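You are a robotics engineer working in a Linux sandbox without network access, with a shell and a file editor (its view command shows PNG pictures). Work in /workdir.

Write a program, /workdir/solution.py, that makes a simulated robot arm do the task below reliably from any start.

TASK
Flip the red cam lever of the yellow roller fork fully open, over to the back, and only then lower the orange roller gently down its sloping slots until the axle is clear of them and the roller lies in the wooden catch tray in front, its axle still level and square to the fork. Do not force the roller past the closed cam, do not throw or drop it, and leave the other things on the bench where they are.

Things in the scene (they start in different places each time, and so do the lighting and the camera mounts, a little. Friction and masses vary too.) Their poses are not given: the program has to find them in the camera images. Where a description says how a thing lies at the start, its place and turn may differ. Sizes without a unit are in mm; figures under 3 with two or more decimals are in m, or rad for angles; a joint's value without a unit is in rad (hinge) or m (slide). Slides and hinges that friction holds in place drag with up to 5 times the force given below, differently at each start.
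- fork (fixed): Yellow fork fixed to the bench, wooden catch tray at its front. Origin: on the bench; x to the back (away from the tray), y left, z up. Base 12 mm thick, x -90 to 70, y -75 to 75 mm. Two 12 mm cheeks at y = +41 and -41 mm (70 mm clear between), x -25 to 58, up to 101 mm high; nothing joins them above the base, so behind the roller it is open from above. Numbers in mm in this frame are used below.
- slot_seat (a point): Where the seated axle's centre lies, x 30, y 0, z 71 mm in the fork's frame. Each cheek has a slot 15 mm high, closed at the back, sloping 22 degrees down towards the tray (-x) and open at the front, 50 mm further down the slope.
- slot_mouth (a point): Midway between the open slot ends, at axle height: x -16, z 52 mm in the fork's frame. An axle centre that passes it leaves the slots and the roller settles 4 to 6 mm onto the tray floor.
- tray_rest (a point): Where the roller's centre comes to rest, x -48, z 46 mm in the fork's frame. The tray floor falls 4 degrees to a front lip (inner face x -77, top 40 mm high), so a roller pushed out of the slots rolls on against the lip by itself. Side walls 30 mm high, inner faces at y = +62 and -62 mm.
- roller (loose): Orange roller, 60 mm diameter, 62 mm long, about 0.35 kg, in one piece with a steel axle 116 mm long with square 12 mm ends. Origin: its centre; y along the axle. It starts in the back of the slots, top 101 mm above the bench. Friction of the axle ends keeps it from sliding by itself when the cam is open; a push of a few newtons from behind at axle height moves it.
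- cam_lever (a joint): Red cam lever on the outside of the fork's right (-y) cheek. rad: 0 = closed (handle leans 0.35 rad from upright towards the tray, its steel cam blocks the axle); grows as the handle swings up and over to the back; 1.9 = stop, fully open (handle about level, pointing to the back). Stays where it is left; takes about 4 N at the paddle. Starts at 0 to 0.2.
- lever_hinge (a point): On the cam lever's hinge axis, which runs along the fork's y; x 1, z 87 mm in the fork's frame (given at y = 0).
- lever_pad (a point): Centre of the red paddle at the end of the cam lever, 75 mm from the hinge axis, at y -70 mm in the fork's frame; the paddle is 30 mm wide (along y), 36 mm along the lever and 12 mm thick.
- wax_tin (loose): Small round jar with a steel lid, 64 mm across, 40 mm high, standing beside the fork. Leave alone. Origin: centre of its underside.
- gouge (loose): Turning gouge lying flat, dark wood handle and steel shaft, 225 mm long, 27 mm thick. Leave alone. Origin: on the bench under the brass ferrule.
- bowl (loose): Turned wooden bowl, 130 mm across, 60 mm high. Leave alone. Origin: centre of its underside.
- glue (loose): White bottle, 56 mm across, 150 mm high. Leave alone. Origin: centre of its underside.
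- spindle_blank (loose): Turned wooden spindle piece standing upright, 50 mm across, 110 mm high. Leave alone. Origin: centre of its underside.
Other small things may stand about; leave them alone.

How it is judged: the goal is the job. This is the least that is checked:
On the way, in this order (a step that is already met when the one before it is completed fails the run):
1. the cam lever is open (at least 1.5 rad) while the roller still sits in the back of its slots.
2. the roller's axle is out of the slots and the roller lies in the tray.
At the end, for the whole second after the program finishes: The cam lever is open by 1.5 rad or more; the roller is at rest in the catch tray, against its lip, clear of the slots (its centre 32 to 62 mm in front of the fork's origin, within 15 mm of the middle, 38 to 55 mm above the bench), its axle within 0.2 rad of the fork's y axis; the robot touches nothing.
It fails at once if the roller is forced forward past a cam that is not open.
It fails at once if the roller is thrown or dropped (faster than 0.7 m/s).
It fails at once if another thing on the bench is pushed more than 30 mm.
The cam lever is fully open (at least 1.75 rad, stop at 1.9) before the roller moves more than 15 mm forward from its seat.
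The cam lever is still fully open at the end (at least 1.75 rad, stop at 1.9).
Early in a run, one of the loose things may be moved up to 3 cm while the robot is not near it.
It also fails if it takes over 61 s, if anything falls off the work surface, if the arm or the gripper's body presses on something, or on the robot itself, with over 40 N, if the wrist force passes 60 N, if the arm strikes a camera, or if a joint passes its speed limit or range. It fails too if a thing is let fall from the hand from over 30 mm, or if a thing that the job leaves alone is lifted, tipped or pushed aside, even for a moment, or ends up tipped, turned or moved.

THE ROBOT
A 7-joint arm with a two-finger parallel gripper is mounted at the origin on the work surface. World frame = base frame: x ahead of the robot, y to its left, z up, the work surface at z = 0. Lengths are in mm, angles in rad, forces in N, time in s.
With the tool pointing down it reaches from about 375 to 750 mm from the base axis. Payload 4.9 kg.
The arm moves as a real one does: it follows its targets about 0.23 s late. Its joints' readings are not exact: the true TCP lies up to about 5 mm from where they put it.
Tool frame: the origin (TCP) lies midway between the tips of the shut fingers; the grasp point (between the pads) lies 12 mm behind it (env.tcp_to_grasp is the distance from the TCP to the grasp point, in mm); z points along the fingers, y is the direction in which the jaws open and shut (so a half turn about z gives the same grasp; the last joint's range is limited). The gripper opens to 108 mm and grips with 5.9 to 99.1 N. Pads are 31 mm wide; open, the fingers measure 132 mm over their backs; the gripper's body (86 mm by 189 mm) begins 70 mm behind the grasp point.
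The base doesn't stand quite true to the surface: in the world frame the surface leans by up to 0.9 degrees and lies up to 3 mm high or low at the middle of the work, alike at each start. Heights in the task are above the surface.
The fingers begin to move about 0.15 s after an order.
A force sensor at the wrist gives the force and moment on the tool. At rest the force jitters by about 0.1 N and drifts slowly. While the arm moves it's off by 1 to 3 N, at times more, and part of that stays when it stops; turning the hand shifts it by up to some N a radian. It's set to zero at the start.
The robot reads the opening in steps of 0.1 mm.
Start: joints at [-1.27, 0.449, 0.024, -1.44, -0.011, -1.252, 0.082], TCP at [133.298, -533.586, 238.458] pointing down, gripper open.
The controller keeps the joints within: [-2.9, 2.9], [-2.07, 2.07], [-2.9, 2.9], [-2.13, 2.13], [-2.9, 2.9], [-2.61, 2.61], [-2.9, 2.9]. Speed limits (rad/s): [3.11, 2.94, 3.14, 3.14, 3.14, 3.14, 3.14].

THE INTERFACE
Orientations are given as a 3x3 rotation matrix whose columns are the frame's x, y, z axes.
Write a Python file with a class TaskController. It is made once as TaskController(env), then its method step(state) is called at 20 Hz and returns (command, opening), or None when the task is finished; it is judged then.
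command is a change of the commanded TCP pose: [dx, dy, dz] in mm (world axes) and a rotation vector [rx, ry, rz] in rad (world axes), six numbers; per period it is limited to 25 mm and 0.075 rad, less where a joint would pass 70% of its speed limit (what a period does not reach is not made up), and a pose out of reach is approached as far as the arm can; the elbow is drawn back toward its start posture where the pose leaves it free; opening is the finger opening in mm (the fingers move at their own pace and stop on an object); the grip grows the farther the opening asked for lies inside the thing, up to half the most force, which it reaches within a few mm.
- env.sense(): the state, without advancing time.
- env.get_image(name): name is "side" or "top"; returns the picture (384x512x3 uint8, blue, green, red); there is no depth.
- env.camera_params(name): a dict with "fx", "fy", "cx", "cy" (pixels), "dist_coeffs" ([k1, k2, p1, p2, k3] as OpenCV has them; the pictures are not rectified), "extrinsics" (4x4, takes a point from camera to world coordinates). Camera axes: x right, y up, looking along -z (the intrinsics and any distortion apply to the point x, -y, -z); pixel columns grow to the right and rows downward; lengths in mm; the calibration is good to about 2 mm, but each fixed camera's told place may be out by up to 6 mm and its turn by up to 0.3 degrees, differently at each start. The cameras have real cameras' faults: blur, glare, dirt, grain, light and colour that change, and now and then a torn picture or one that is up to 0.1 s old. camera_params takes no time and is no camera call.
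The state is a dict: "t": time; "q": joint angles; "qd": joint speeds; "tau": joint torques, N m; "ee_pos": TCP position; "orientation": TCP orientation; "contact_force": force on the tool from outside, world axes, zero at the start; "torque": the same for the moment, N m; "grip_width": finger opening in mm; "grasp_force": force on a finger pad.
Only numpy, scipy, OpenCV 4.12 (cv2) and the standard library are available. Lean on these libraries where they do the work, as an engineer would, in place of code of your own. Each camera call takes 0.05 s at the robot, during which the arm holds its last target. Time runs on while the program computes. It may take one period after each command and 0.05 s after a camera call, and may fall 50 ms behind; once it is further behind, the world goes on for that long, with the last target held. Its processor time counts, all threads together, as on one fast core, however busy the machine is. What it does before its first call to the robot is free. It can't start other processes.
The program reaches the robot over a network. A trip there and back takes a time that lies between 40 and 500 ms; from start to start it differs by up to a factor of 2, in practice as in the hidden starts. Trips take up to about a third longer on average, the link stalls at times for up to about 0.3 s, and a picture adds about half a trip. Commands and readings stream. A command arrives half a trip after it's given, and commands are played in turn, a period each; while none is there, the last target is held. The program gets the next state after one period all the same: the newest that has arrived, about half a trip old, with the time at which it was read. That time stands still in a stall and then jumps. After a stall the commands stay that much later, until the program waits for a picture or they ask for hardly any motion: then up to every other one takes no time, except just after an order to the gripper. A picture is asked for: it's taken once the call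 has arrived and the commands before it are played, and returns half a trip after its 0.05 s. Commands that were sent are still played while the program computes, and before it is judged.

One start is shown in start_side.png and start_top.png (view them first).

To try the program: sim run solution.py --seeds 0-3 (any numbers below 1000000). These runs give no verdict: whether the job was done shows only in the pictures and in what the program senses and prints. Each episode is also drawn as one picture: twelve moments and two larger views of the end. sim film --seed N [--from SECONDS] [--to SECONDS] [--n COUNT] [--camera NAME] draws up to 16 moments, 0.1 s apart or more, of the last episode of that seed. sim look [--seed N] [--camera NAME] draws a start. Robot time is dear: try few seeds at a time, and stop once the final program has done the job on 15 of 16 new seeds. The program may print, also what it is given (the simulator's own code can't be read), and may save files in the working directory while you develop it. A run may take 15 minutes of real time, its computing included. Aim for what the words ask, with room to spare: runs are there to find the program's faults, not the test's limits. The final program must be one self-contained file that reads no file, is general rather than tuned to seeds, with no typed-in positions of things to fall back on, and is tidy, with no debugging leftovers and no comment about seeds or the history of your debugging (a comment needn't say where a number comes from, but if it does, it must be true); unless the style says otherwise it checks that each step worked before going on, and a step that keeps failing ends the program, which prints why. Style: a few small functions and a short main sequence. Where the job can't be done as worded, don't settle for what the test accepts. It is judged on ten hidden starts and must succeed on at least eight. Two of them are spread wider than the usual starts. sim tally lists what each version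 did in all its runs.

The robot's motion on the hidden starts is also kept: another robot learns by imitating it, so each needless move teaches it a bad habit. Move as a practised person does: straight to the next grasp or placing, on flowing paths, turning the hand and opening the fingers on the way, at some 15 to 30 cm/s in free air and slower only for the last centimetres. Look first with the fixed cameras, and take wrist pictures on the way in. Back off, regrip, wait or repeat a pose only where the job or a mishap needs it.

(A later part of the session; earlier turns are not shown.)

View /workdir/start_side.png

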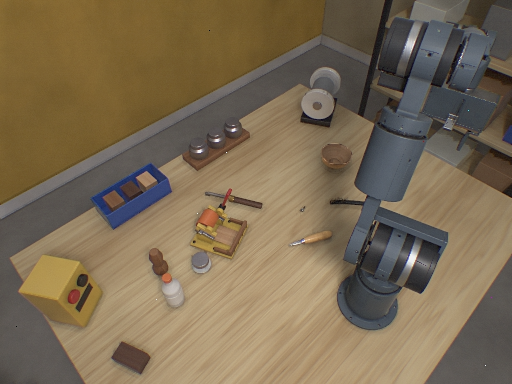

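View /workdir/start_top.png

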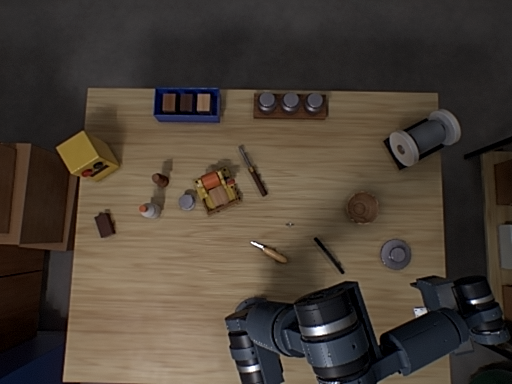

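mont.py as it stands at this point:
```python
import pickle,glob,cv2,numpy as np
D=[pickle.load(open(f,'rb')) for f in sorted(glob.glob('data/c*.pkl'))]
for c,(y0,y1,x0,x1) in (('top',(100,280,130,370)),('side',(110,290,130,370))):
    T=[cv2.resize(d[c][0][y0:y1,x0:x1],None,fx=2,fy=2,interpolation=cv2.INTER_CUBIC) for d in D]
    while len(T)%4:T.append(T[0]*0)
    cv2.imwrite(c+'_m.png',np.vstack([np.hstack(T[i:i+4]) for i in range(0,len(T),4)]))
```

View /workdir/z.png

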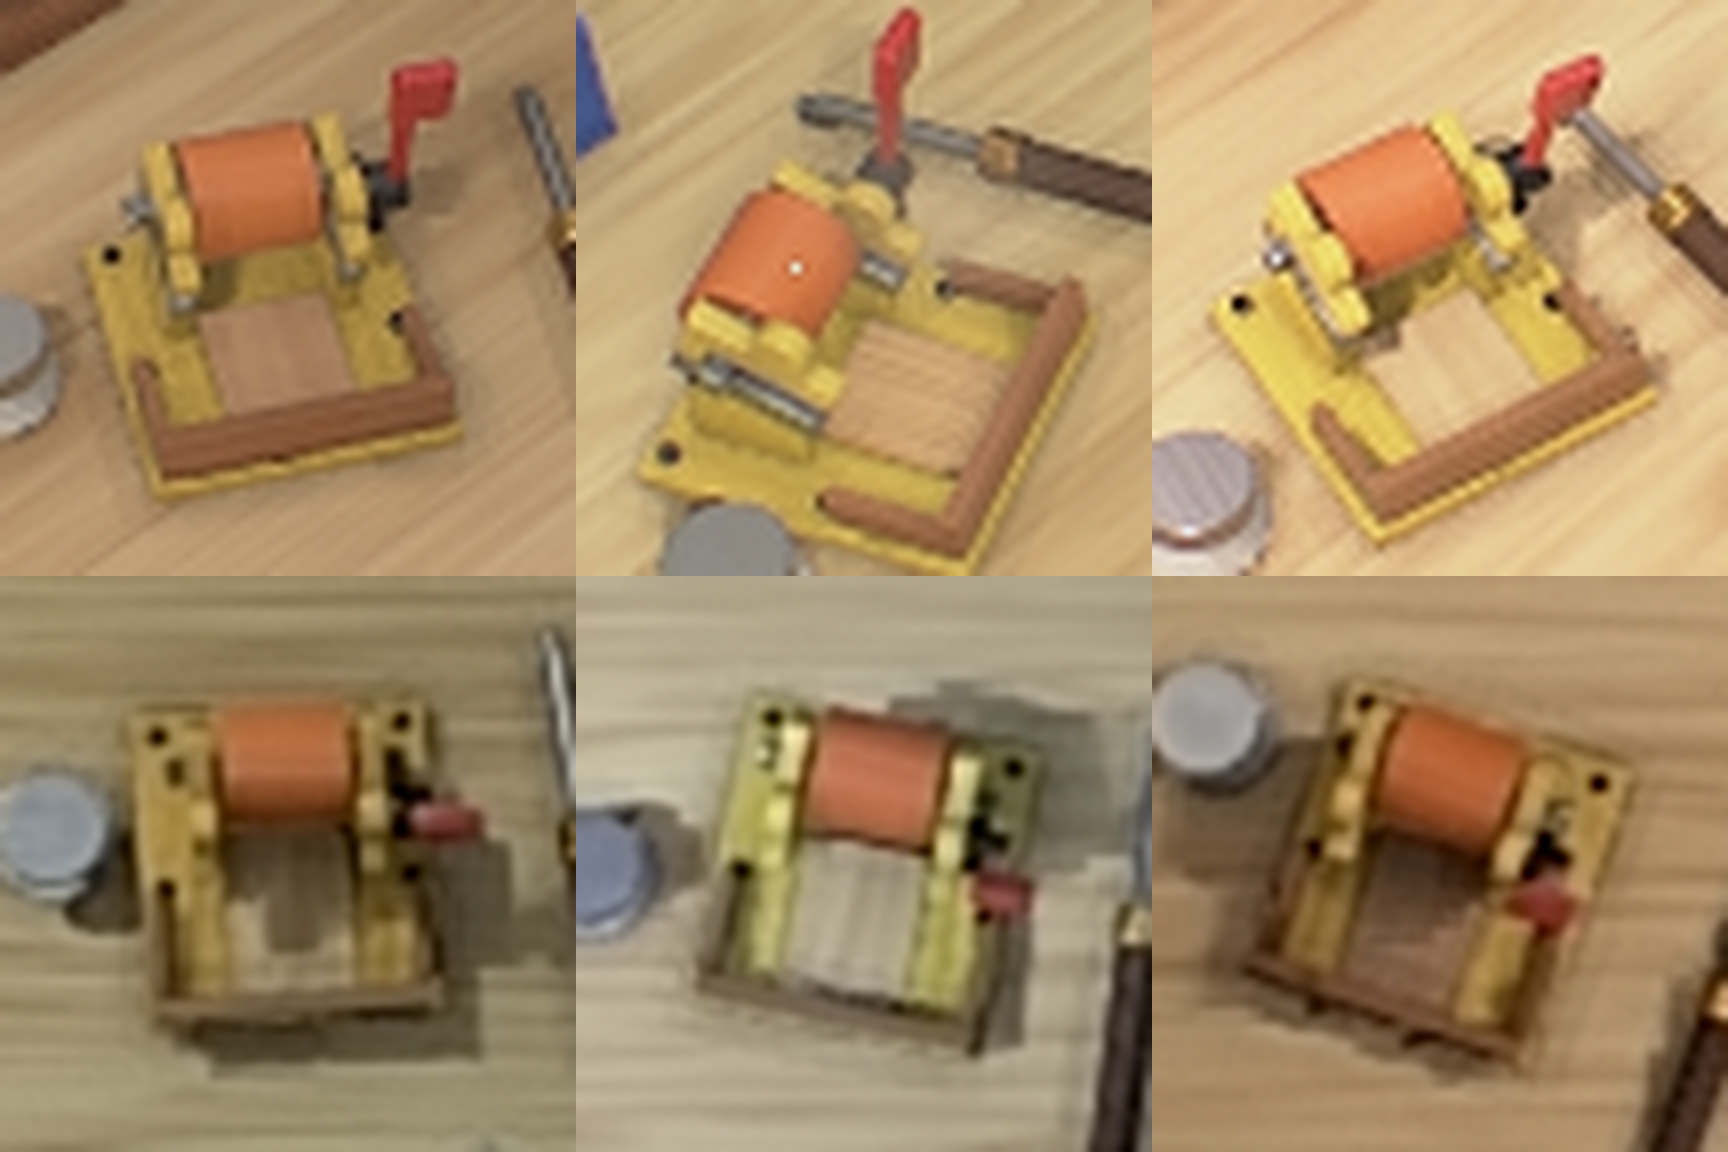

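```bash
cd /workdir; cat > vis.py <<'E'
import cv2
import numpy as np
from scipy.optimize import least_squares
from scipy.spatial.transform import Rotation

cv2.setNumThreads(1)

# Geometry in the fork's frame: x to the back, y left, z up (mm, rad).
HINGE = np.array([1.0, 0.0, 87.0])
LEVER_LEAN, LEVER_STOP, PAD_RADIUS, PAD_HALF_THICK = 0.35, 1.9, 75.0, 6.0
SEAT = np.array([30.0, 0.0, 71.0])
MOUTH = np.array([-16.0, 0.0, 52.0])
TRAY_REST = np.array([-48.0, 0.0, 46.0])
ROLLER_RADIUS = 30.0
BENCH, BASE, CHEEK, FLOOR, WOOD, STEEL, ORANGE, RED = range(8)


def to_world(fork, points):
    """Fork-frame points in the world, for a fork at (x, y, yaw)."""
    return Rotation.from_euler("z", fork[2]).apply(points) + [fork[0], fork[1], 0.0]


def on_lever(angle, along, across, y):
    """Fork-frame point `along` the lever from its hinge and `across` it, towards its back."""
    s, c = np.sin(angle - LEVER_LEAN), np.cos(angle - LEVER_LEAN)
    return HINGE + np.stack([along * s + across * c, y, along * c - across * s], -1)


def box(xs, ys, zs):
    return np.array([(x, y, z) for x in xs for y in ys for z in zs], float)


def drum(centre, radius, ys):
    turn = np.linspace(0, 2 * np.pi, 16, endpoint=False)
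    return centre + np.array([(radius * np.cos(a), y, radius * np.sin(a)) for a in turn for y in ys])


def fork_parts(lever, roller, seen_from_left):
    """The fork as convex (material, corners) parts, those farthest from the camera first."""
    def flank(s):
        return [(WOOD, box((-77, -22), (62 * s, 70 * s), (12, 30))),
                (STEEL, box((roller[0] - 6, roller[0] + 6), (47 * s, 58 * s), (roller[2] - 6, roller[2] + 6))),
                (CHEEK, np.vstack([box((-25, 58), (35 * s, 47 * s), (12, 70)), box((-5, 50), (35 * s, 47 * s), (98,))]))]
    handle = [(STEEL, drum(HINGE, 13, (-64, -48))),
              (RED, on_lever(lever, *box((12, 60), (-5, 5), (-65, -55)).T)),
              (RED, on_lever(lever, *box((57, 93), (-6, 6), (-85, -55)).T))]
    far, near = (flank(-1), flank(1)) if seen_from_left else (flank(1), flank(-1))
    far, near = (far[:2] + handle + far[2:], near[::-1]) if seen_from_left else (far, near[::-1] + handle)
    bolts = [(STEEL, box((x - 3.5, x + 3.5), (y - 3.5, y + 3.5), (12, 15))) for x in (57, -15) for y in (-62, 62)]
    return ([(BASE, box((-90, 70), (-75, 75), (0, 12))), (FLOOR, box((-77, -8), (-33, 33), (12, 17)))] + bolts
            + far + [(ORANGE, drum(roller, ROLLER_RADIUS, (-31, 31)))] + near
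            + [(WOOD, box((-87, -77), (-70, 70), (12, 40)))])


class View:
    """One picture with its calibration, as log brightness and two log colour ratios."""

    def __init__(self, image, params):
        self.matrix = np.array([[params["fx"], 0, params["cx"]], [0, params["fy"], params["cy"]], [0, 0, 1]])
        self.distortion = np.asarray(params["dist_coeffs"], float)
        self.position = np.asarray(params["extrinsics"])[:3, 3]
        to_camera = np.diag([1.0, -1, -1, 1]) @ np.linalg.inv(params["extrinsics"])
        self.rvec, self.tvec = cv2.Rodrigues(to_camera[:3, :3])[0], to_camera[:3, 3].copy()
        b, g, r = cv2.split(np.log(cv2.GaussianBlur(image.astype(np.float32), (0, 0), 0.7) + 10))
        self.features = cv2.merge([2 * (r - g), g - b, 0.2 * (r + g)])

    def project(self, points):
        return cv2.projectPoints(points, self.rvec, self.tvec, self.matrix, self.distortion)[0][:, 0]

    def window(self, centre):
        """Pixel box (left, top, right, bottom) round a world point, large enough for the fork."""
        half = 140 * self.matrix[0, 0] / np.linalg.norm(centre - self.position)
        pixel = self.project(centre[None])[0]
        return np.clip([pixel - half, pixel + half], 0, self.features.shape[1::-1]).astype(int).ravel()

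    def compare(self, window, fork, lever, roller=SEAT):
        """Draw the model with the colours that fit best; return the pixel errors and those colours."""
        left, top, right, bottom = window
        offset = self.position[:2] - fork[:2]
        parts = fork_parts(lever, roller, offset @ [-np.sin(fork[2]), np.cos(fork[2])] > 0)
        pixels = self.project(to_world(fork, np.vstack([corners for _, corners in parts])))
        pixels = np.rint(((pixels - [left, top] + 0.5) * 3 - 0.5) * 16).astype(np.int32)
        labels = np.zeros((3 * (bottom - top), 3 * (right - left)), np.uint8)
        for (material, _), outline in zip(parts, np.split(pixels, np.cumsum([len(c) for _, c in parts]))):
            cv2.fillConvexPoly(labels, cv2.convexHull(outline), material, shift=4)
        cover = [cv2.resize(cv2.compare(labels, m, cv2.CMP_EQ), (right - left, bottom - top), interpolation=cv2.INTER_AREA) for m in range(8)]
        cover = cv2.GaussianBlur(cv2.merge(cover).astype(np.float32) / 255, (5, 5), 0.8).reshape(-1, 8)
        seen = self.features[top:bottom, left:right].reshape(-1, 3)
        colours = np.linalg.solve(cover.T @ cover + 1e-3 * np.eye(8, dtype=np.float32), cover.T @ seen)
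        self.dbg=(labels,cover@colours)
        return (cover @ colours - seen).ravel(), colours


def find_roller(views):
    """World position of the seated roller: the roller-sized patch that is reddest in both views."""
    xs, ys = np.arange(250.0, 850, 6), np.arange(-500.0, 500, 6)
    grid = np.stack(np.meshgrid(xs, ys, [SEAT[2] + 20], indexing="ij"), -1).reshape(-1, 3)
    scores = []
    for view in views:
        pixels = view.project(grid).astype(np.float32).reshape(len(xs), len(ys), 2)
        red = cv2.remap(view.features, pixels, None, cv2.INTER_LINEAR, borderMode=cv2.BORDER_REPLICATE)[..., 0]
        scores.append(cv2.blur(red, (8, 8)) - cv2.blur(red, (24, 24)))
    return grid[np.argmax(np.minimum(*scores))]


def fit_fork(view, roller):
    """Fork pose (x, y, yaw) and lever angle that explain one view best."""
    def around_roller(yaw):
        return np.array([*(roller - to_world((0, 0, yaw), SEAT))[:2], yaw, 0.1])
    def errors(p):
        return view.compare(window, p[:3], p[3])[0]
    def slopes(p):
        return np.stack([(errors(p + d) - errors(p - d)) / (2 * d.sum()) for d in np.diag(steps)], 1)
    window, steps = view.window(roller - [0, 0, 40]), np.array([1.5, 1.5, 0.02, 0.04])
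    guess = min(map(around_roller, np.arange(-np.pi, np.pi, 0.2)), key=lambda p: np.square(errors(p)).sum())
    r = least_squares(errors, guess, slopes, x_scale=steps, loss="soft_l1", f_scale=0.15, max_nfev=10, ftol=1e-3)
    view.info=(window,guess,r.nfev)
    return r.x
E
cat > tv.py <<'E'
import os; os.environ['OPENBLAS_NUM_THREADS']='1'
import pickle,glob,cv2,numpy as np,time
from vis import *
np.set_printoptions(precision=2,suppress=True,linewidth=200)
D=[pickle.load(open(f,'rb')) for f in sorted(glob.glob('data/c*.pkl'))]
T=[]
for i,d in enumerate(D):
  for k in range(2):
    t=time.process_time()
    V=[View(d[c][k],d[c+'_p']) for c in ('top','side')]
    r=find_roller(V); F=[fit_fork(v,r) for v in V]
    t=time.process_time()-t
    s=''
    for v,f,c in zip(V,F,('top','side')):
        e,col=v.compare(v.info[0],f[:3],f[3]); l,tp,rr,b=v.info[0]
        seen=v.features[tp:b,l:rr].reshape(-1,3)
        s+=' | g%.1f n%d ex%.2f or%.2f red%.2f'%(v.info[1][2],v.info[2],1-(e**2).sum()/((seen-seen.mean(0))**2).sum(),col[ORANGE,0]-col[0,0],col[RED,0]-col[0,0])
        if k==0:
            im=cv2.resize(d[c][k][tp:b,l:rr],(320,320),interpolation=cv2.INTER_CUBIC);lab=cv2.resize(v.dbg[0],(320,320),interpolation=cv2.INTER_NEAREST)
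            im[(lab!=np.roll(lab,1,0))|(lab!=np.roll(lab,1,1))]=(255,255,0);T.append(im)
    print(i,F[0],F[1]-F[0],(to_world(F[1],SEAT)-r)[:2],'%.2fs'%t,s)
while len(T)%6:T.append(T[0]*0)
cv2.imwrite('z.png',np.vstack([np.hstack(T[i:i+6]) for i in range(0,len(T),6)]))
E
python3 tv.py
```

View /workdir/z.png

```text
0 [595.64 -74.57   0.4   -0.1 ] [-9.12 20.28 -0.88  0.22] [ 3.07 -6.26] 2.07s  | g0.5 n8 ex0.50 or0.66 red0.09 | g-0.3 n5 ex0.68 or0.60 red1.00
0 [596.48 -74.1    0.4   -0.16] [-10.04  19.84  -0.89   0.27] [ 2.98 -6.25] 1.69s  | g0.5 n10 ex0.51 or0.66 red0.09 | g-0.3 n6 ex0.68 or0.60 red0.99
1 [875.45 367.04   2.97   0.04] [-44.14 -13.3   -1.68   0.01] [1.7  0.54] 1.44s  | g2.9 n10 ex0.44 or0.59 red-0.33 | g1.3 n7 ex0.34 or0.31 red-0.02
1 [586.32 200.04   0.48   0.22] [  1.61 -10.    -0.01  -0.02] [ 4.71 -4.44] 1.75s  | g0.5 n6 ex0.76 or0.86 red1.01 | g0.7 n7 ex0.47 or0.79 red0.94
2 [541.79  45.33  -0.2   -0.04] [ 1.47  0.31 -0.01  0.04] [16.62 -6.51] 1.56s  | g-0.1 n10 ex0.75 or0.82 red0.80 | g-0.1 n10 ex0.74 or0.72 red0.93
2 [541.92  45.26  -0.2   -0.04] [ 1.25  0.49 -0.01  0.04] [ 10.54 -12.36] 1.26s  | g-0.1 n7 ex0.78 or0.82 red0.80 | g-0.1 n6 ex0.74 or0.73 red0.92
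3 [583.6  -55.02   0.5    0.1 ] [ 4.81 21.16 -0.91 -0.04] [ 17.81 -14.07] 2.15s  | g0.7 n10 ex0.50 or0.87 red0.04 | g-0.1 n10 ex0.63 or0.66 red0.83
3 [588.19 -37.69  -0.41   0.04] [-0.    3.69 -0.01  0.03] [ 17.53 -14.35] 1.93s  | g-0.1 n10 ex0.72 or0.97 red0.93 | g-0.1 n9 ex0.63 or0.66 red0.79
4 [534.68 -26.37   0.13   0.11] [ 4.12  1.03 -0.03  0.04] [12.64 -2.28] 1.41s  | g0.3 n8 ex0.70 or0.80 red0.84 | g0.3 n10 ex0.67 or0.68 red0.89
4 [535.26 -26.26   0.13   0.11] [ 3.87  0.95 -0.03  0.04] [ 6.99 -2.36] 1.48s  | g0.3 n9 ex0.70 or0.79 red0.82 | g0.3 n9 ex0.66 or0.67 red0.88
5 [586.19 -30.76   0.87   0.14] [ 4.95 17.54 -1.27 -0.12] [ 14.71 -17.07] 1.21s  | g0.9 n6 ex0.53 or0.73 red-0.02 | g-0.1 n7 ex0.68 or0.67 red0.80
5 [582.18 -19.45   0.58  -0.19] [ 9.03  6.22 -0.98  0.22] [ 14.78 -17.06] 1.89s  | g0.5 n10 ex0.55 or0.68 red0.17 | g-0.1 n7 ex0.68 or0.67 red0.80
6 [876.67 359.22   3.15  -0.2 ] [-32.5   47.3   -4.71   0.31] [0.43 0.52] 1.65s  | g3.1 n10 ex0.36 or0.39 red0.10 | g-1.5 n10 ex0.35 or0.50 red-0.19
6 [876.88 362.33   3.16  -0.28] [-32.87  44.08  -4.71   0.4 ] [0.38 0.41] 1.17s  | g3.1 n10 ex0.37 or0.40 red0.21 | g-1.5 n5 ex0.34 or0.49 red-0.13
7 [576.03  75.15  -0.22   0.13] [ 4.06  5.6  -0.02  0.02] [11.19 -8.55] 1.97s  | g0.1 n10 ex0.65 or0.70 red0.95 | g0.1 n8 ex0.59 or0.56 red0.84
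7 [576.18  75.06  -0.23   0.13] [ 4.18  5.63 -0.02  0.02] [11.48 -8.52] 1.91s  | g0.1 n10 ex0.66 or0.70 red0.94 | g0.1 n10 ex0.59 or0.56 red0.85
8 [466.98  78.16   0.28   0.07] [-4.84 -7.02  0.02  0.03] [ 0.8  -2.02] 1.21s  | g0.3 n5 ex0.77 or0.85 red0.90 | g0.3 n4 ex0.71 or0.59 red0.77
8 [467.21  78.65   0.28   0.07] [-4.97 -7.5   0.02  0.03] [ 0.93 -2.11] 1.39s  | g0.3 n8 ex0.77 or0.83 red0.88 | g0.3 n5 ex0.71 or0.59 red0.77
9 [ 641.39 -130.08    0.29    0.03] [-10.35  12.33   0.02  -0.01] [1.58 7.51] 1.03s  | g0.5 n10 ex0.77 or0.82 red0.73 | g0.3 n5 ex0.55 or0.68 red0.81
9 [ 641.39 -130.28    0.29    0.04] [-10.23  12.41   0.03  -0.03] [1.68 7.45] 1.12s  | g0.5 n10 ex0.77 or0.83 red0.73 | g0.3 n4 ex0.55 or0.68 red0.82
10 [ 517.94 -169.33   -0.33    0.09] [-2.31  8.03 -0.02  0.04] [ 5.84 -7.51] 1.07s  | g-0.1 n10 ex0.67 or0.84 red0.75 | g-0.1 n10 ex0.80 or0.69 red0.87
10 [ 518.99 -169.67   -0.34    0.09] [-3.35  8.33 -0.    0.04] [ 5.86 -7.53] 1.30s  | g-0.1 n10 ex0.67 or0.84 red0.76 | g-0.1 n8 ex0.80 or0.69 red0.87
11 [870.9  354.5    3.03  -0.21] [ 8.06 -3.01  0.13  0.25] [  4.96 -18.92] 1.41s  | g2.9 n10 ex0.45 or0.31 red-0.20 | g3.1 n10 ex0.55 or0.05 red0.22
11 [461.39 -71.82  -0.48   0.01] [11.54 -0.94  0.    0.03] [ 9.51 -6.66] 1.67s  | g-0.5 n9 ex0.77 or0.69 red0.56 | g-0.3 n6 ex0.81 or0.79 red0.72
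12 [519.36 149.78  -0.32   0.08] [ 1.74 -0.17 -0.   -0.02] [11.52 -8.  ] 1.83s  | g-0.1 n10 ex0.71 or0.84 red1.01 | g-0.1 n8 ex0.79 or0.68 red0.73
12 [519.32 149.66  -0.32   0.08] [ 1.02  0.38  0.   -0.01] [10.79 -7.48] 1.54s  | g-0.1 n10 ex0.71 or0.84 red1.00 | g-0.1 n10 ex0.76 or0.68 red0.74
13 [581.4   26.98  -0.21  -0.03] [-11.76  -0.84  -0.02   0.08] [ 0.86 -2.66] 1.12s  | g-0.1 n10 ex0.67 or0.66 red0.83 | g-0.1 n7 ex0.66 or0.62 red0.80
13 [581.24  27.28  -0.21  -0.01] [-11.56  -1.05  -0.02   0.05] [ 0.92 -8.48] 1.05s  | g-0.1 n6 ex0.68 or0.65 red0.89 | g-0.1 n10 ex0.66 or0.62 red0.81
```

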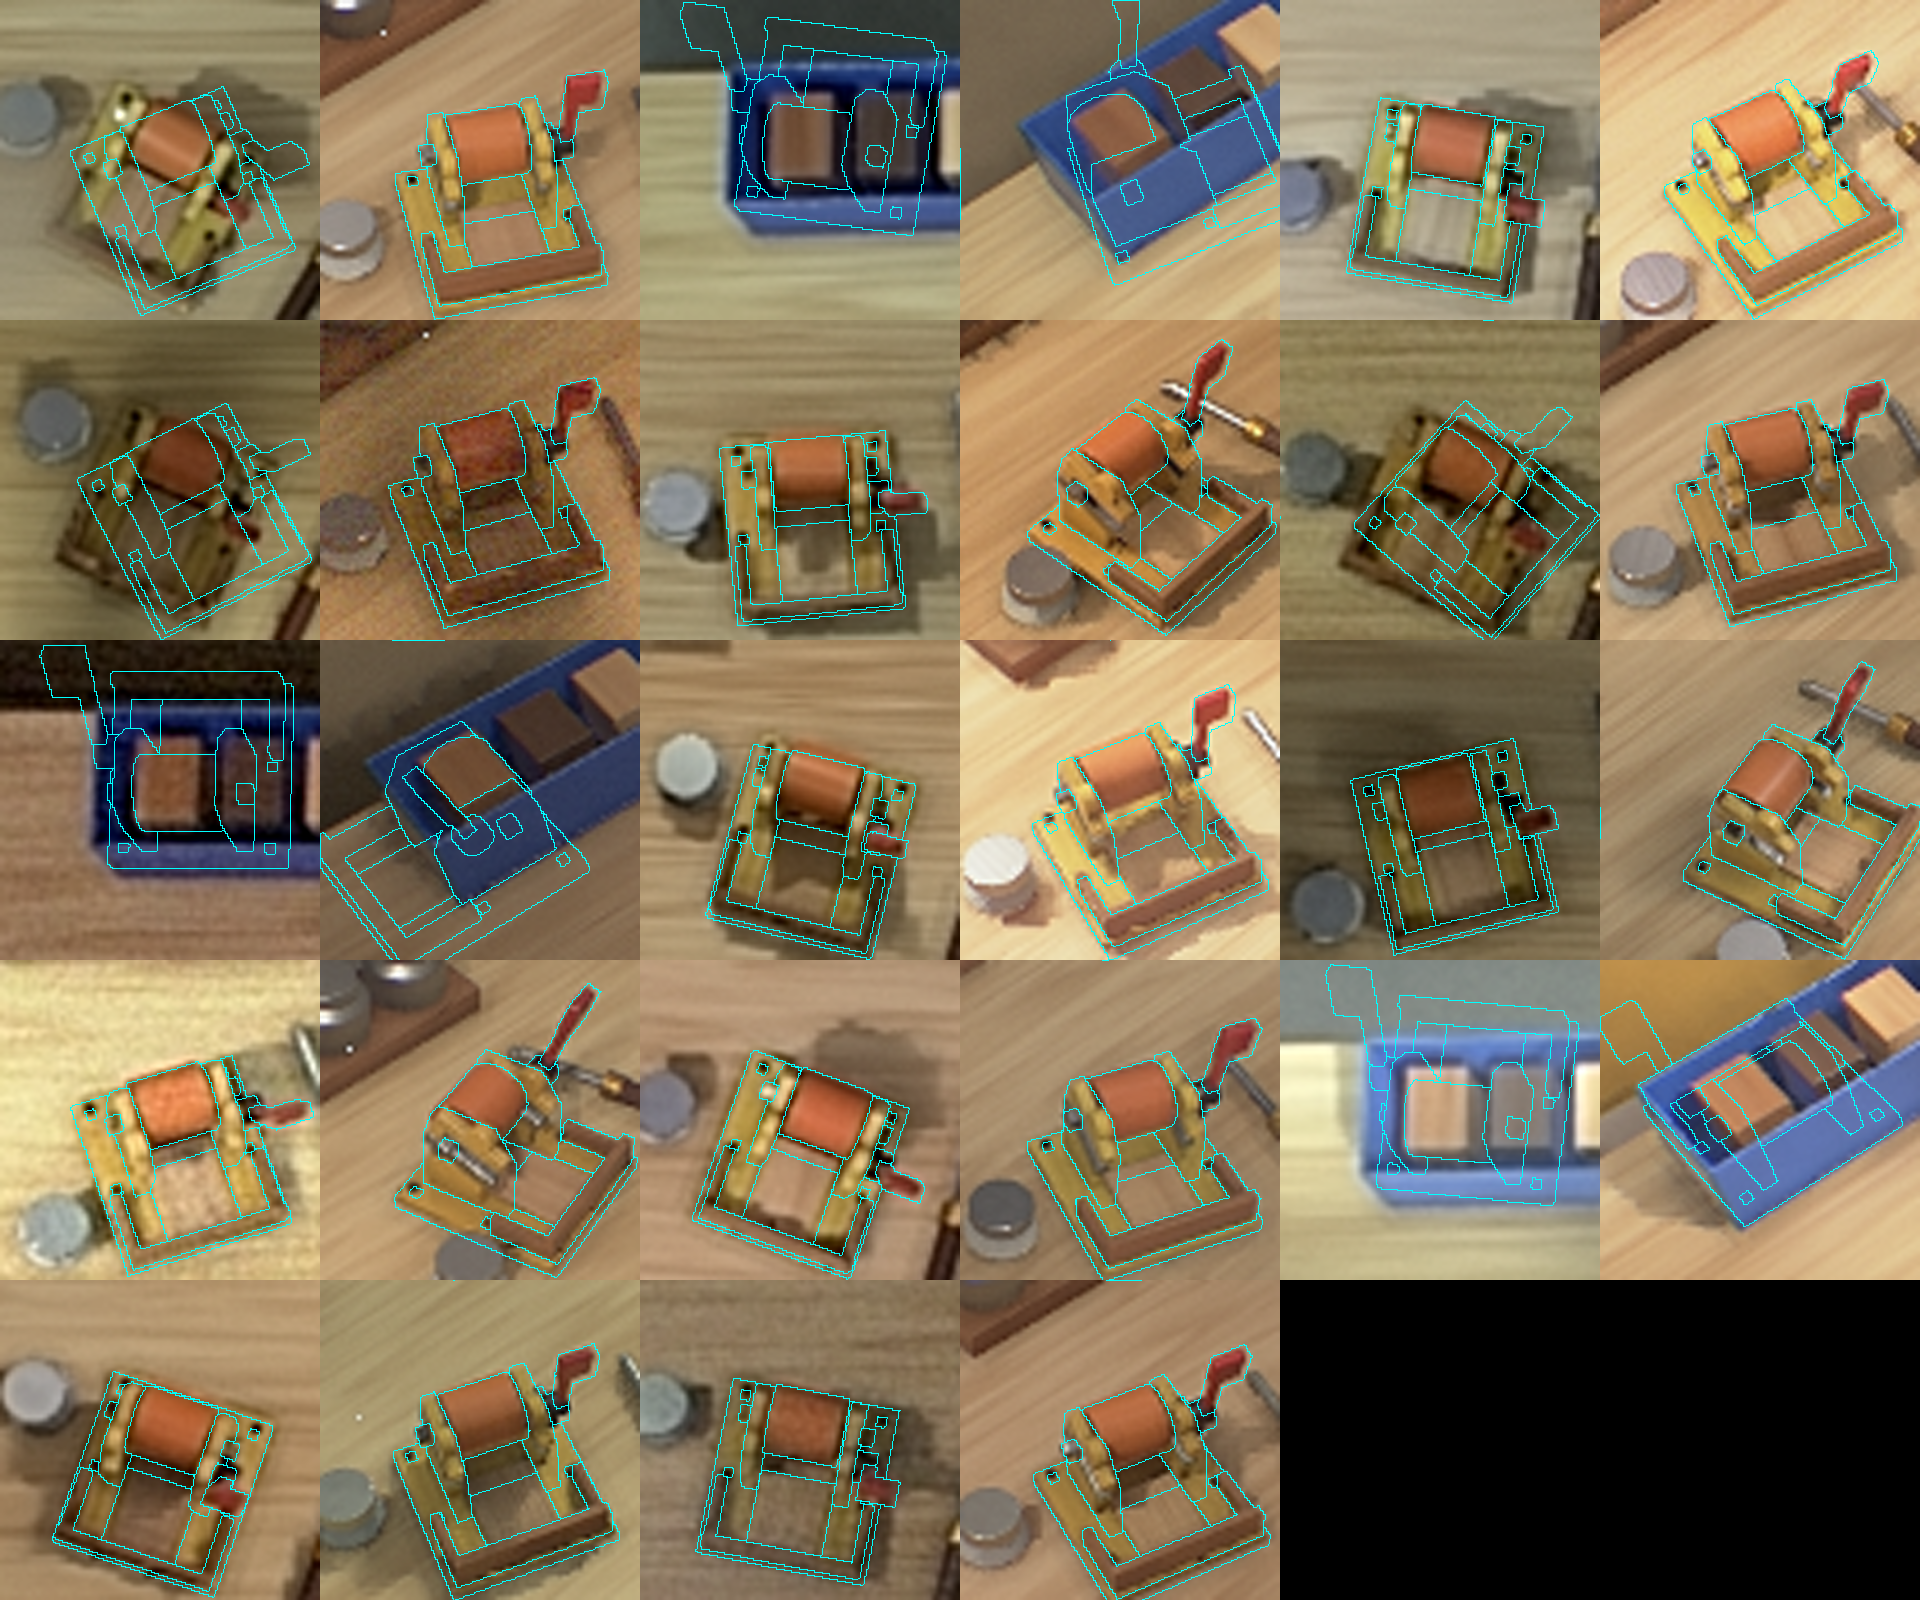

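```bash
cd /workdir; python3 - <<'E'
s=open('vis.py').read()
i=s.index('def find_roller')
s=s[:i]+'''def guess_fork(views):
    """Rough fork pose from the roller (the reddest patch of its size) and the paddle beside it."""
    xs, ys = np.arange(250.0, 850, 6), np.arange(-500.0, 500, 6)
    grid = np.stack(np.meshgrid(xs, ys, [SEAT[2] + 22], indexing="ij"), -1)
    patches = []
    for view in views:
        red = view.redness(grid[:, :, 0])
        red = np.maximum(red, np.median(red))
        patches.append(cv2.GaussianBlur(red, (0, 0), 3) - cv2.GaussianBlur(red, (0, 0), 9))
    roller = grid.reshape(-1, 3)[np.argmax(np.minimum(*patches))]
    poses = [np.append((roller - to_world((0, 0, yaw), SEAT))[:2], yaw) for yaw in np.arange(-np.pi, np.pi, 0.06)]
    paddle = on_lever(0.1, *box((66, 84), (-12, -6, 0, 6, 12), (-80, -70, -60)).T)
    paddles = np.array([to_world(pose, paddle) for pose in poses])
    spots = [view.redness(paddles).mean(axis=1) for view in views]
    return poses[np.argmax(np.minimum(*[spot - np.median(spot) for spot in spots]))]


def fit(errors, guess, steps):
    """Robust least squares on pixel errors, with difference steps of about half a pixel."""
    def slopes(p):
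        here = errors(p)
        return np.stack([(errors(p + d) - here) / d.sum() for d in np.diag(steps)], 1)
    return least_squares(errors, guess, slopes, x_scale=steps, loss="soft_l1", f_scale=0.2, max_nfev=10, ftol=2e-3).x


def fit_fork(view, guess):
    window = view.window(to_world(guess, [0, 0, 55]))
    view.info=(window,guess,0)
    return fit(lambda p: view.compare(window, p[:3], p[3])[0], [*guess, 0.1], np.array([1.5, 1.5, 0.02, 0.03]))
'''
s=s.replace('''    def window(self''','''    def redness(self, points):
        """Red against green at a 2-D array of world points."""
        pixels = self.project(points.reshape(-1, 3)).astype(np.float32).reshape(*points.shape[:2], 2)
        return cv2.remap(self.features, pixels, None, cv2.INTER_LINEAR, borderMode=cv2.BORDER_REPLICATE)[..., 0]

    def window(self''')
open('vis.py','w').write(s)
s=open('tv.py').read()
s=s.replace('find_roller','guess_fork').replace('(to_world(F[1],SEAT)-r)[:2]','(F[0][:3]+F[1][:3])/2-r').replace("' | g%.1f n%d ex","' | ex").replace("v.info[1][2],v.info[2],","")
open('tv.py','w').write(s)
E
python3 tv.py; python3 -m cProfile -s tottime tv.py | grep -A22 tottime
```

```text
0 [600.98 -56.8   -0.43   0.06] [-14.28   2.65  -0.04   0.04] [19.23  0.51 -0.25] 0.85s  | ex0.60 or0.69 red0.94 | ex0.74 or0.61 red1.01
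0 [601.13 -56.84  -0.42   0.05] [-14.55   2.71  -0.06   0.06] [19.25  0.5  -0.25] 1.06s  | ex0.60 or0.69 red0.91 | ex0.74 or0.61 red1.01
1 [586.65 200.6    0.49   0.21] [  1.48 -10.32  -0.03  -0.01] [ 6.36 12.73 -0.22] 0.89s  | ex0.71 or0.83 red0.96 | ex0.56 or0.73 red0.86
1 [586.74 200.78   0.5    0.21] [  1.22 -10.47  -0.03  -0.  ] [ 6.33 12.84 -0.22] 0.83s  | ex0.71 or0.83 red0.98 | ex0.56 or0.74 red0.85
2 [542.29  45.91  -0.19  -0.05] [ 1.17 -0.18 -0.01  0.04] [16.77 -2.63 -0.11] 0.74s  | ex0.72 or0.81 red0.79 | ex0.76 or0.73 red0.95
2 [542.31  45.94  -0.19  -0.05] [ 1.55 -0.3  -0.01  0.04] [16.99 -2.66 -0.11] 0.67s  | ex0.72 or0.81 red0.78 | ex0.76 or0.74 red0.94
3 [588.9  -36.98  -0.4    0.02] [-0.43  3.44 -0.02  0.03] [19.15 -6.74 -0.08] 0.81s  | ex0.68 or0.95 red0.91 | ex0.61 or0.65 red0.81
3 [588.59 -37.    -0.4    0.03] [ 0.08  2.92 -0.02  0.03] [19.6  -5.3  -0.15] 0.64s  | ex0.69 or0.96 red0.95 | ex0.61 or0.65 red0.78
4 [535.89 -25.49   0.13   0.1 ] [ 3.44  0.05 -0.02  0.04] [10.9   1.04 -0.1 ] 0.57s  | ex0.70 or0.81 red0.88 | ex0.69 or0.68 red0.90
4 [536.04 -25.53   0.13   0.1 ] [ 3.47 -0.21 -0.04  0.05] [11.06  0.87 -0.1 ] 0.58s  | ex0.70 or0.81 red0.84 | ex0.69 or0.69 red0.90
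5 [589.69 -17.96  -0.37  -0.01] [ 1.71  5.06 -0.03  0.03] [15.52 -9.19 -0.12] 0.64s  | ex0.70 or0.84 red0.96 | ex0.72 or0.67 red0.81
5 [590.   -17.49  -0.37  -0.01] [ 1.5   4.32 -0.03  0.03] [15.73 -9.09 -0.12] 0.68s  | ex0.70 or0.84 red0.99 | ex0.72 or0.68 red0.80
6 [519.87 -32.55  -0.09  -0.01] [ 2.42  0.87 -0.04  0.1 ] [ 6.78 -4.35  0.03] 0.52s  | ex0.50 or0.62 red0.73 | ex0.74 or0.61 red0.95
6 [519.05 -32.33  -0.07  -0.  ] [ 2.72  0.78 -0.07  0.1 ] [ 6.31 -2.38 -0.02] 0.44s  | ex0.50 or0.59 red0.79 | ex0.74 or0.60 red0.92
7 [576.52  77.03  -0.14   0.07] [ 4.69  3.89 -0.09  0.06] [16.85 -1.88 -0.23] 1.09s  | ex0.61 or0.69 red0.90 | ex0.65 or0.58 red0.87
7 [576.59  76.96  -0.15   0.07] [ 4.84  3.25 -0.1   0.07] [16.98 -2.26 -0.24] 1.27s  | ex0.61 or0.69 red0.90 | ex0.66 or0.58 red0.88
8 [466.81  78.26   0.29   0.07] [-4.8  -6.75  0.02  0.02] [ 8.71  8.84 -0.04] 0.85s  | ex0.75 or0.84 red0.88 | ex0.67 or0.59 red0.78
8 [467.34  79.16   0.3    0.06] [-5.16 -7.67  0.02  0.03] [ 9.06  9.29 -0.03] 1.03s  | ex0.76 or0.82 red0.86 | ex0.67 or0.58 red0.78
9 [ 641.33 -129.08    0.29    0.03] [-10.43  11.4    0.01  -0.01] [12.96 -5.14  0.02] 0.51s  | ex0.77 or0.82 red0.75 | ex0.57 or0.68 red0.81
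9 [ 641.3  -129.18    0.28    0.05] [-10.28  11.38   0.03  -0.04] [13.   -5.24  0.02] 0.60s  | ex0.77 or0.83 red0.75 | ex0.57 or0.67 red0.81
10 [ 519.68 -168.78   -0.33    0.08] [-3.88  7.65 -0.02  0.05] [15.64 -3.4  -0.25] 0.83s  | ex0.64 or0.82 red0.75 | ex0.80 or0.69 red0.86
10 [ 519.68 -169.19   -0.34    0.09] [-3.77  7.85 -0.01  0.04] [15.7  -3.71 -0.26] 0.96s  | ex0.64 or0.82 red0.75 | ex0.80 or0.69 red0.86
11 [464.05 -71.93  -0.47  -0.02] [ 8.44  0.47 -0.01  0.05] [17.39  1.48 -0.03] 0.80s  | ex0.67 or0.52 red0.40 | ex0.69 or0.65 red0.70
11 [461.09 -71.45  -0.48   0.02] [12.21 -1.02  0.01  0.01] [ 9.5  -0.38  0.02] 0.45s  | ex0.75 or0.68 red0.56 | ex0.78 or0.77 red0.70
12 [520.21 150.61  -0.31   0.06] [ 1.09 -0.77 -0.01 -0.  ] [18.45 -2.01 -0.17] 1.20s  | ex0.69 or0.82 red1.00 | ex0.78 or0.67 red0.72
12 [520.12 150.52  -0.31   0.07] [ 0.82 -0.41 -0.01 -0.  ] [18.23 -1.92 -0.17] 1.01s  | ex0.69 or0.82 red1.00 | ex0.76 or0.67 red0.73
13 [581.4   27.81  -0.2   -0.03] [-11.16  -1.51  -0.01   0.06] [13.52  0.82 -0.06] 0.51s  | ex0.64 or0.65 red0.82 | ex0.71 or0.62 red0.82
13 [581.14  28.26  -0.2   -0.01] [-11.01  -1.94  -0.01   0.04] [13.34  1.06 -0.06] 0.63s  | ex0.65 or0.64 red0.89 | ex0.71 or0.62 red0.82
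   ncalls  tottime  percall  cumtime  percall filename:lineno(function)
    20760   11.950    0.001   11.950    0.001 {compare}
     2595    1.345    0.001   18.954    0.007 vis.py:81(compare)
     2763    1.255    0.000    1.255    0.000 {projectPoints}
    20816    1.097    0.000    1.097    0.000 {resize}
     5190    0.692    0.000    1.017    0.000 vis.py:33(drum)
     8531    0.430    0.000    0.511    0.000 vis.py:18(to_world)
     2763    0.356    0.000    0.356    0.000 {GaussianBlur}
      369    0.326    0.001    0.394    0.001 _decomp_svd.py:16(svd)
    51611    0.314    0.000    0.316    0.000 {built-in method numpy.array}
    14182    0.207    0.000    0.207    0.000 {method 'astype' of 'numpy.ndarray' objects}
     7786    0.197    0.000    0.285    0.000 shape_base.py:220(vstack)
        1    0.187    0.187    0.187    0.187 {imwrite}
    44115    0.171    0.000    0.171    0.000 {fillConvexPoly}
     5663    0.170    0.000    0.183    0.000 shape_base.py:380(stack)
     5190    0.150    0.000    0.225    0.000 function_base.py:26(linspace)
     2595    0.150    0.000    0.276    0.000 _linalg.py:382(solve)
       56    0.137    0.002   17.546    0.313 trf.py:415(trf_no_bounds)
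     2595    0.121    0.000    0.255    0.000 _shape_base_impl.py:749(array_split)
      871    0.119    0.000    0.119    0.000 least_squares.py:195(soft_l1)
    44115    0.110    0.000    0.110    0.000 {convexHull}
     2651    0.110    0.000    0.110    0.000 {merge}
     5218    0.110    0.000    0.231    0.000 vis.py:23(on_lever)
```

```bash
cd /workdir; python3 - <<'E'
s=open('vis.py').read()
s=s.replace('''cv2.resize(cv2.compare(labels, m, cv2.CMP_EQ), (right - left, bottom - top), interpolation=cv2.INTER_AREA) for m in range(8)]''','''cv2.resize((labels == m) * np.uint8(255), (right - left, bottom - top), interpolation=cv2.INTER_AREA) for m in range(8)]''')
s=s.replace('''    turn = np.linspace(0, 2 * np.pi, 16, endpoint=False)
    return centre + np.array([(radius * np.cos(a), y, radius * np.sin(a)) for a in turn for y in ys])''','''    turn = np.arange(32) // 2 * np.pi / 8
    return centre + np.column_stack([radius * np.cos(turn), np.tile(ys, 16), radius * np.sin(turn)])''')
s=s.replace("max_nfev=10, ftol=2e-3","max_nfev=20, ftol=1e-3")
open('vis.py','w').write(s)
s=open('tv.py').read()
s=s.replace("F=[fit_fork(v,r) for v in V]","f=fit_fork(V[1],r);F=[fit_fork(V[0],f[:3]),f]")
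open('tv.py','w').write(s)
E
python3 tv.py
```

View /workdir/z.png

```text
0 [599.25 -56.12  -0.46   0.11] [-12.55   1.96  -0.01  -0.01] [18.37  0.86 -0.27] 0.28s  | ex0.62 or0.70 red0.98 | ex0.74 or0.61 red1.01
0 [600.1  -56.48  -0.45   0.1 ] [-13.52   2.34  -0.02   0.01] [18.73  0.69 -0.26] 0.32s  | ex0.62 or0.70 red0.98 | ex0.74 or0.61 red1.01
1 [586.92 200.53   0.49   0.21] [  1.21 -10.24  -0.02  -0.01] [ 6.5  12.69 -0.22] 0.33s  | ex0.73 or0.83 red0.96 | ex0.56 or0.73 red0.86
1 [587.03 200.55   0.49   0.21] [  0.94 -10.23  -0.02  -0.01] [ 6.47 12.72 -0.22] 0.28s  | ex0.73 or0.84 red0.98 | ex0.56 or0.74 red0.85
2 [542.25  45.82  -0.19  -0.05] [ 1.21 -0.09 -0.01  0.03] [16.76 -2.67 -0.11] 0.27s  | ex0.74 or0.81 red0.79 | ex0.76 or0.73 red0.95
2 [542.37  45.85  -0.19  -0.04] [ 1.5  -0.21 -0.01  0.03] [17.02 -2.7  -0.12] 0.43s  | ex0.74 or0.81 red0.78 | ex0.76 or0.74 red0.94
3 [588.78 -37.11  -0.41   0.03] [-0.31  3.58 -0.01  0.02] [19.09 -6.8  -0.09] 0.41s  | ex0.70 or0.95 red0.92 | ex0.61 or0.65 red0.81
3 [588.44 -36.93  -0.41   0.04] [ 0.22  2.84 -0.01  0.02] [19.53 -5.26 -0.15] 0.24s  | ex0.71 or0.96 red0.97 | ex0.61 or0.65 red0.78
4 [536.93 -25.14   0.12   0.1 ] [ 2.4  -0.3  -0.01  0.04] [11.42  1.21 -0.11] 0.23s  | ex0.70 or0.80 red0.87 | ex0.69 or0.68 red0.90
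4 [536.96 -25.08   0.12   0.1 ] [ 2.55 -0.65 -0.02  0.04] [11.52  1.09 -0.11] 0.27s  | ex0.70 or0.80 red0.84 | ex0.69 or0.68 red0.90
5 [589.59 -18.53  -0.38  -0.01] [ 1.81  5.63 -0.02  0.03] [15.47 -9.47 -0.13] 0.37s  | ex0.70 or0.84 red0.96 | ex0.72 or0.67 red0.81
5 [589.53 -18.05  -0.38  -0.  ] [ 1.98  4.88 -0.02  0.02] [15.49 -9.37 -0.13] 0.33s  | ex0.70 or0.84 red0.99 | ex0.72 or0.68 red0.80
6 [521.06 -32.86  -0.09  -0.02] [ 1.23  1.18 -0.04  0.11] [ 7.37 -4.51  0.03] 0.26s  | ex0.50 or0.62 red0.72 | ex0.74 or0.61 red0.95
6 [520.72 -32.58  -0.08  -0.02] [ 1.05  1.03 -0.05  0.12] [ 7.14 -2.51 -0.03] 0.22s  | ex0.50 or0.59 red0.80 | ex0.74 or0.60 red0.92
7 [579.98  74.94  -0.22   0.08] [ 1.35  5.48 -0.02  0.06] [18.63 -3.17 -0.27] 0.33s  | ex0.64 or0.70 red0.90 | ex0.66 or0.58 red0.87
7 [579.81  74.57  -0.23   0.09] [ 1.62  5.64 -0.02  0.05] [18.6  -3.45 -0.28] 0.33s  | ex0.64 or0.70 red0.90 | ex0.66 or0.58 red0.88
8 [467.17  78.27   0.29   0.07] [-5.16 -6.76  0.02  0.02] [ 8.89  8.85 -0.04] 0.23s  | ex0.76 or0.85 red0.88 | ex0.67 or0.59 red0.78
8 [467.72  79.23   0.29   0.06] [-5.54 -7.74  0.02  0.03] [ 9.25  9.32 -0.04] 0.24s  | ex0.77 or0.82 red0.87 | ex0.67 or0.58 red0.78
9 [ 641.64 -129.26    0.29    0.03] [-10.72  11.62   0.02  -0.01] [13.12 -5.2   0.02] 0.21s  | ex0.77 or0.82 red0.74 | ex0.57 or0.68 red0.81
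9 [ 641.46 -129.35    0.28    0.05] [-10.45  11.56   0.03  -0.03] [13.09 -5.32  0.02] 0.18s  | ex0.77 or0.82 red0.75 | ex0.57 or0.67 red0.81
10 [ 519.71 -169.     -0.34    0.09] [-3.91  7.87 -0.01  0.04] [15.66 -3.5  -0.26] 0.26s  | ex0.65 or0.82 red0.75 | ex0.80 or0.69 red0.86
10 [ 519.61 -169.17   -0.34    0.09] [-3.7   7.83 -0.01  0.04] [15.66 -3.7  -0.26] 0.27s  | ex0.65 or0.83 red0.75 | ex0.80 or0.69 red0.86
11 [464.73 -71.8   -0.47  -0.03] [ 7.75  0.34 -0.01  0.06] [17.73  1.55 -0.03] 0.28s  | ex0.66 or0.52 red0.40 | ex0.69 or0.65 red0.70
11 [461.86 -71.17  -0.47   0.  ] [11.44 -1.29  0.    0.03] [ 9.89 -0.24  0.03] 0.26s  | ex0.76 or0.68 red0.56 | ex0.78 or0.77 red0.70
12 [520.   150.33  -0.32   0.08] [ 1.29 -0.46  0.   -0.02] [18.34 -2.14 -0.18] 0.26s  | ex0.70 or0.83 red1.00 | ex0.78 or0.67 red0.72
12 [519.92 150.32  -0.32   0.08] [ 1.02 -0.21 -0.   -0.02] [18.13 -2.02 -0.18] 0.24s  | ex0.70 or0.83 red1.01 | ex0.76 or0.67 red0.73
13 [581.47  27.63  -0.21  -0.02] [-11.24  -1.33  -0.     0.05] [13.55  0.73 -0.06] 0.18s  | ex0.64 or0.65 red0.83 | ex0.71 or0.62 red0.82
13 [581.22  28.02  -0.21  -0.  ] [-11.05  -1.74  -0.     0.03] [13.4   0.91 -0.07] 0.18s  | ex0.66 or0.65 red0.89 | ex0.71 or0.62 red0.82
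```

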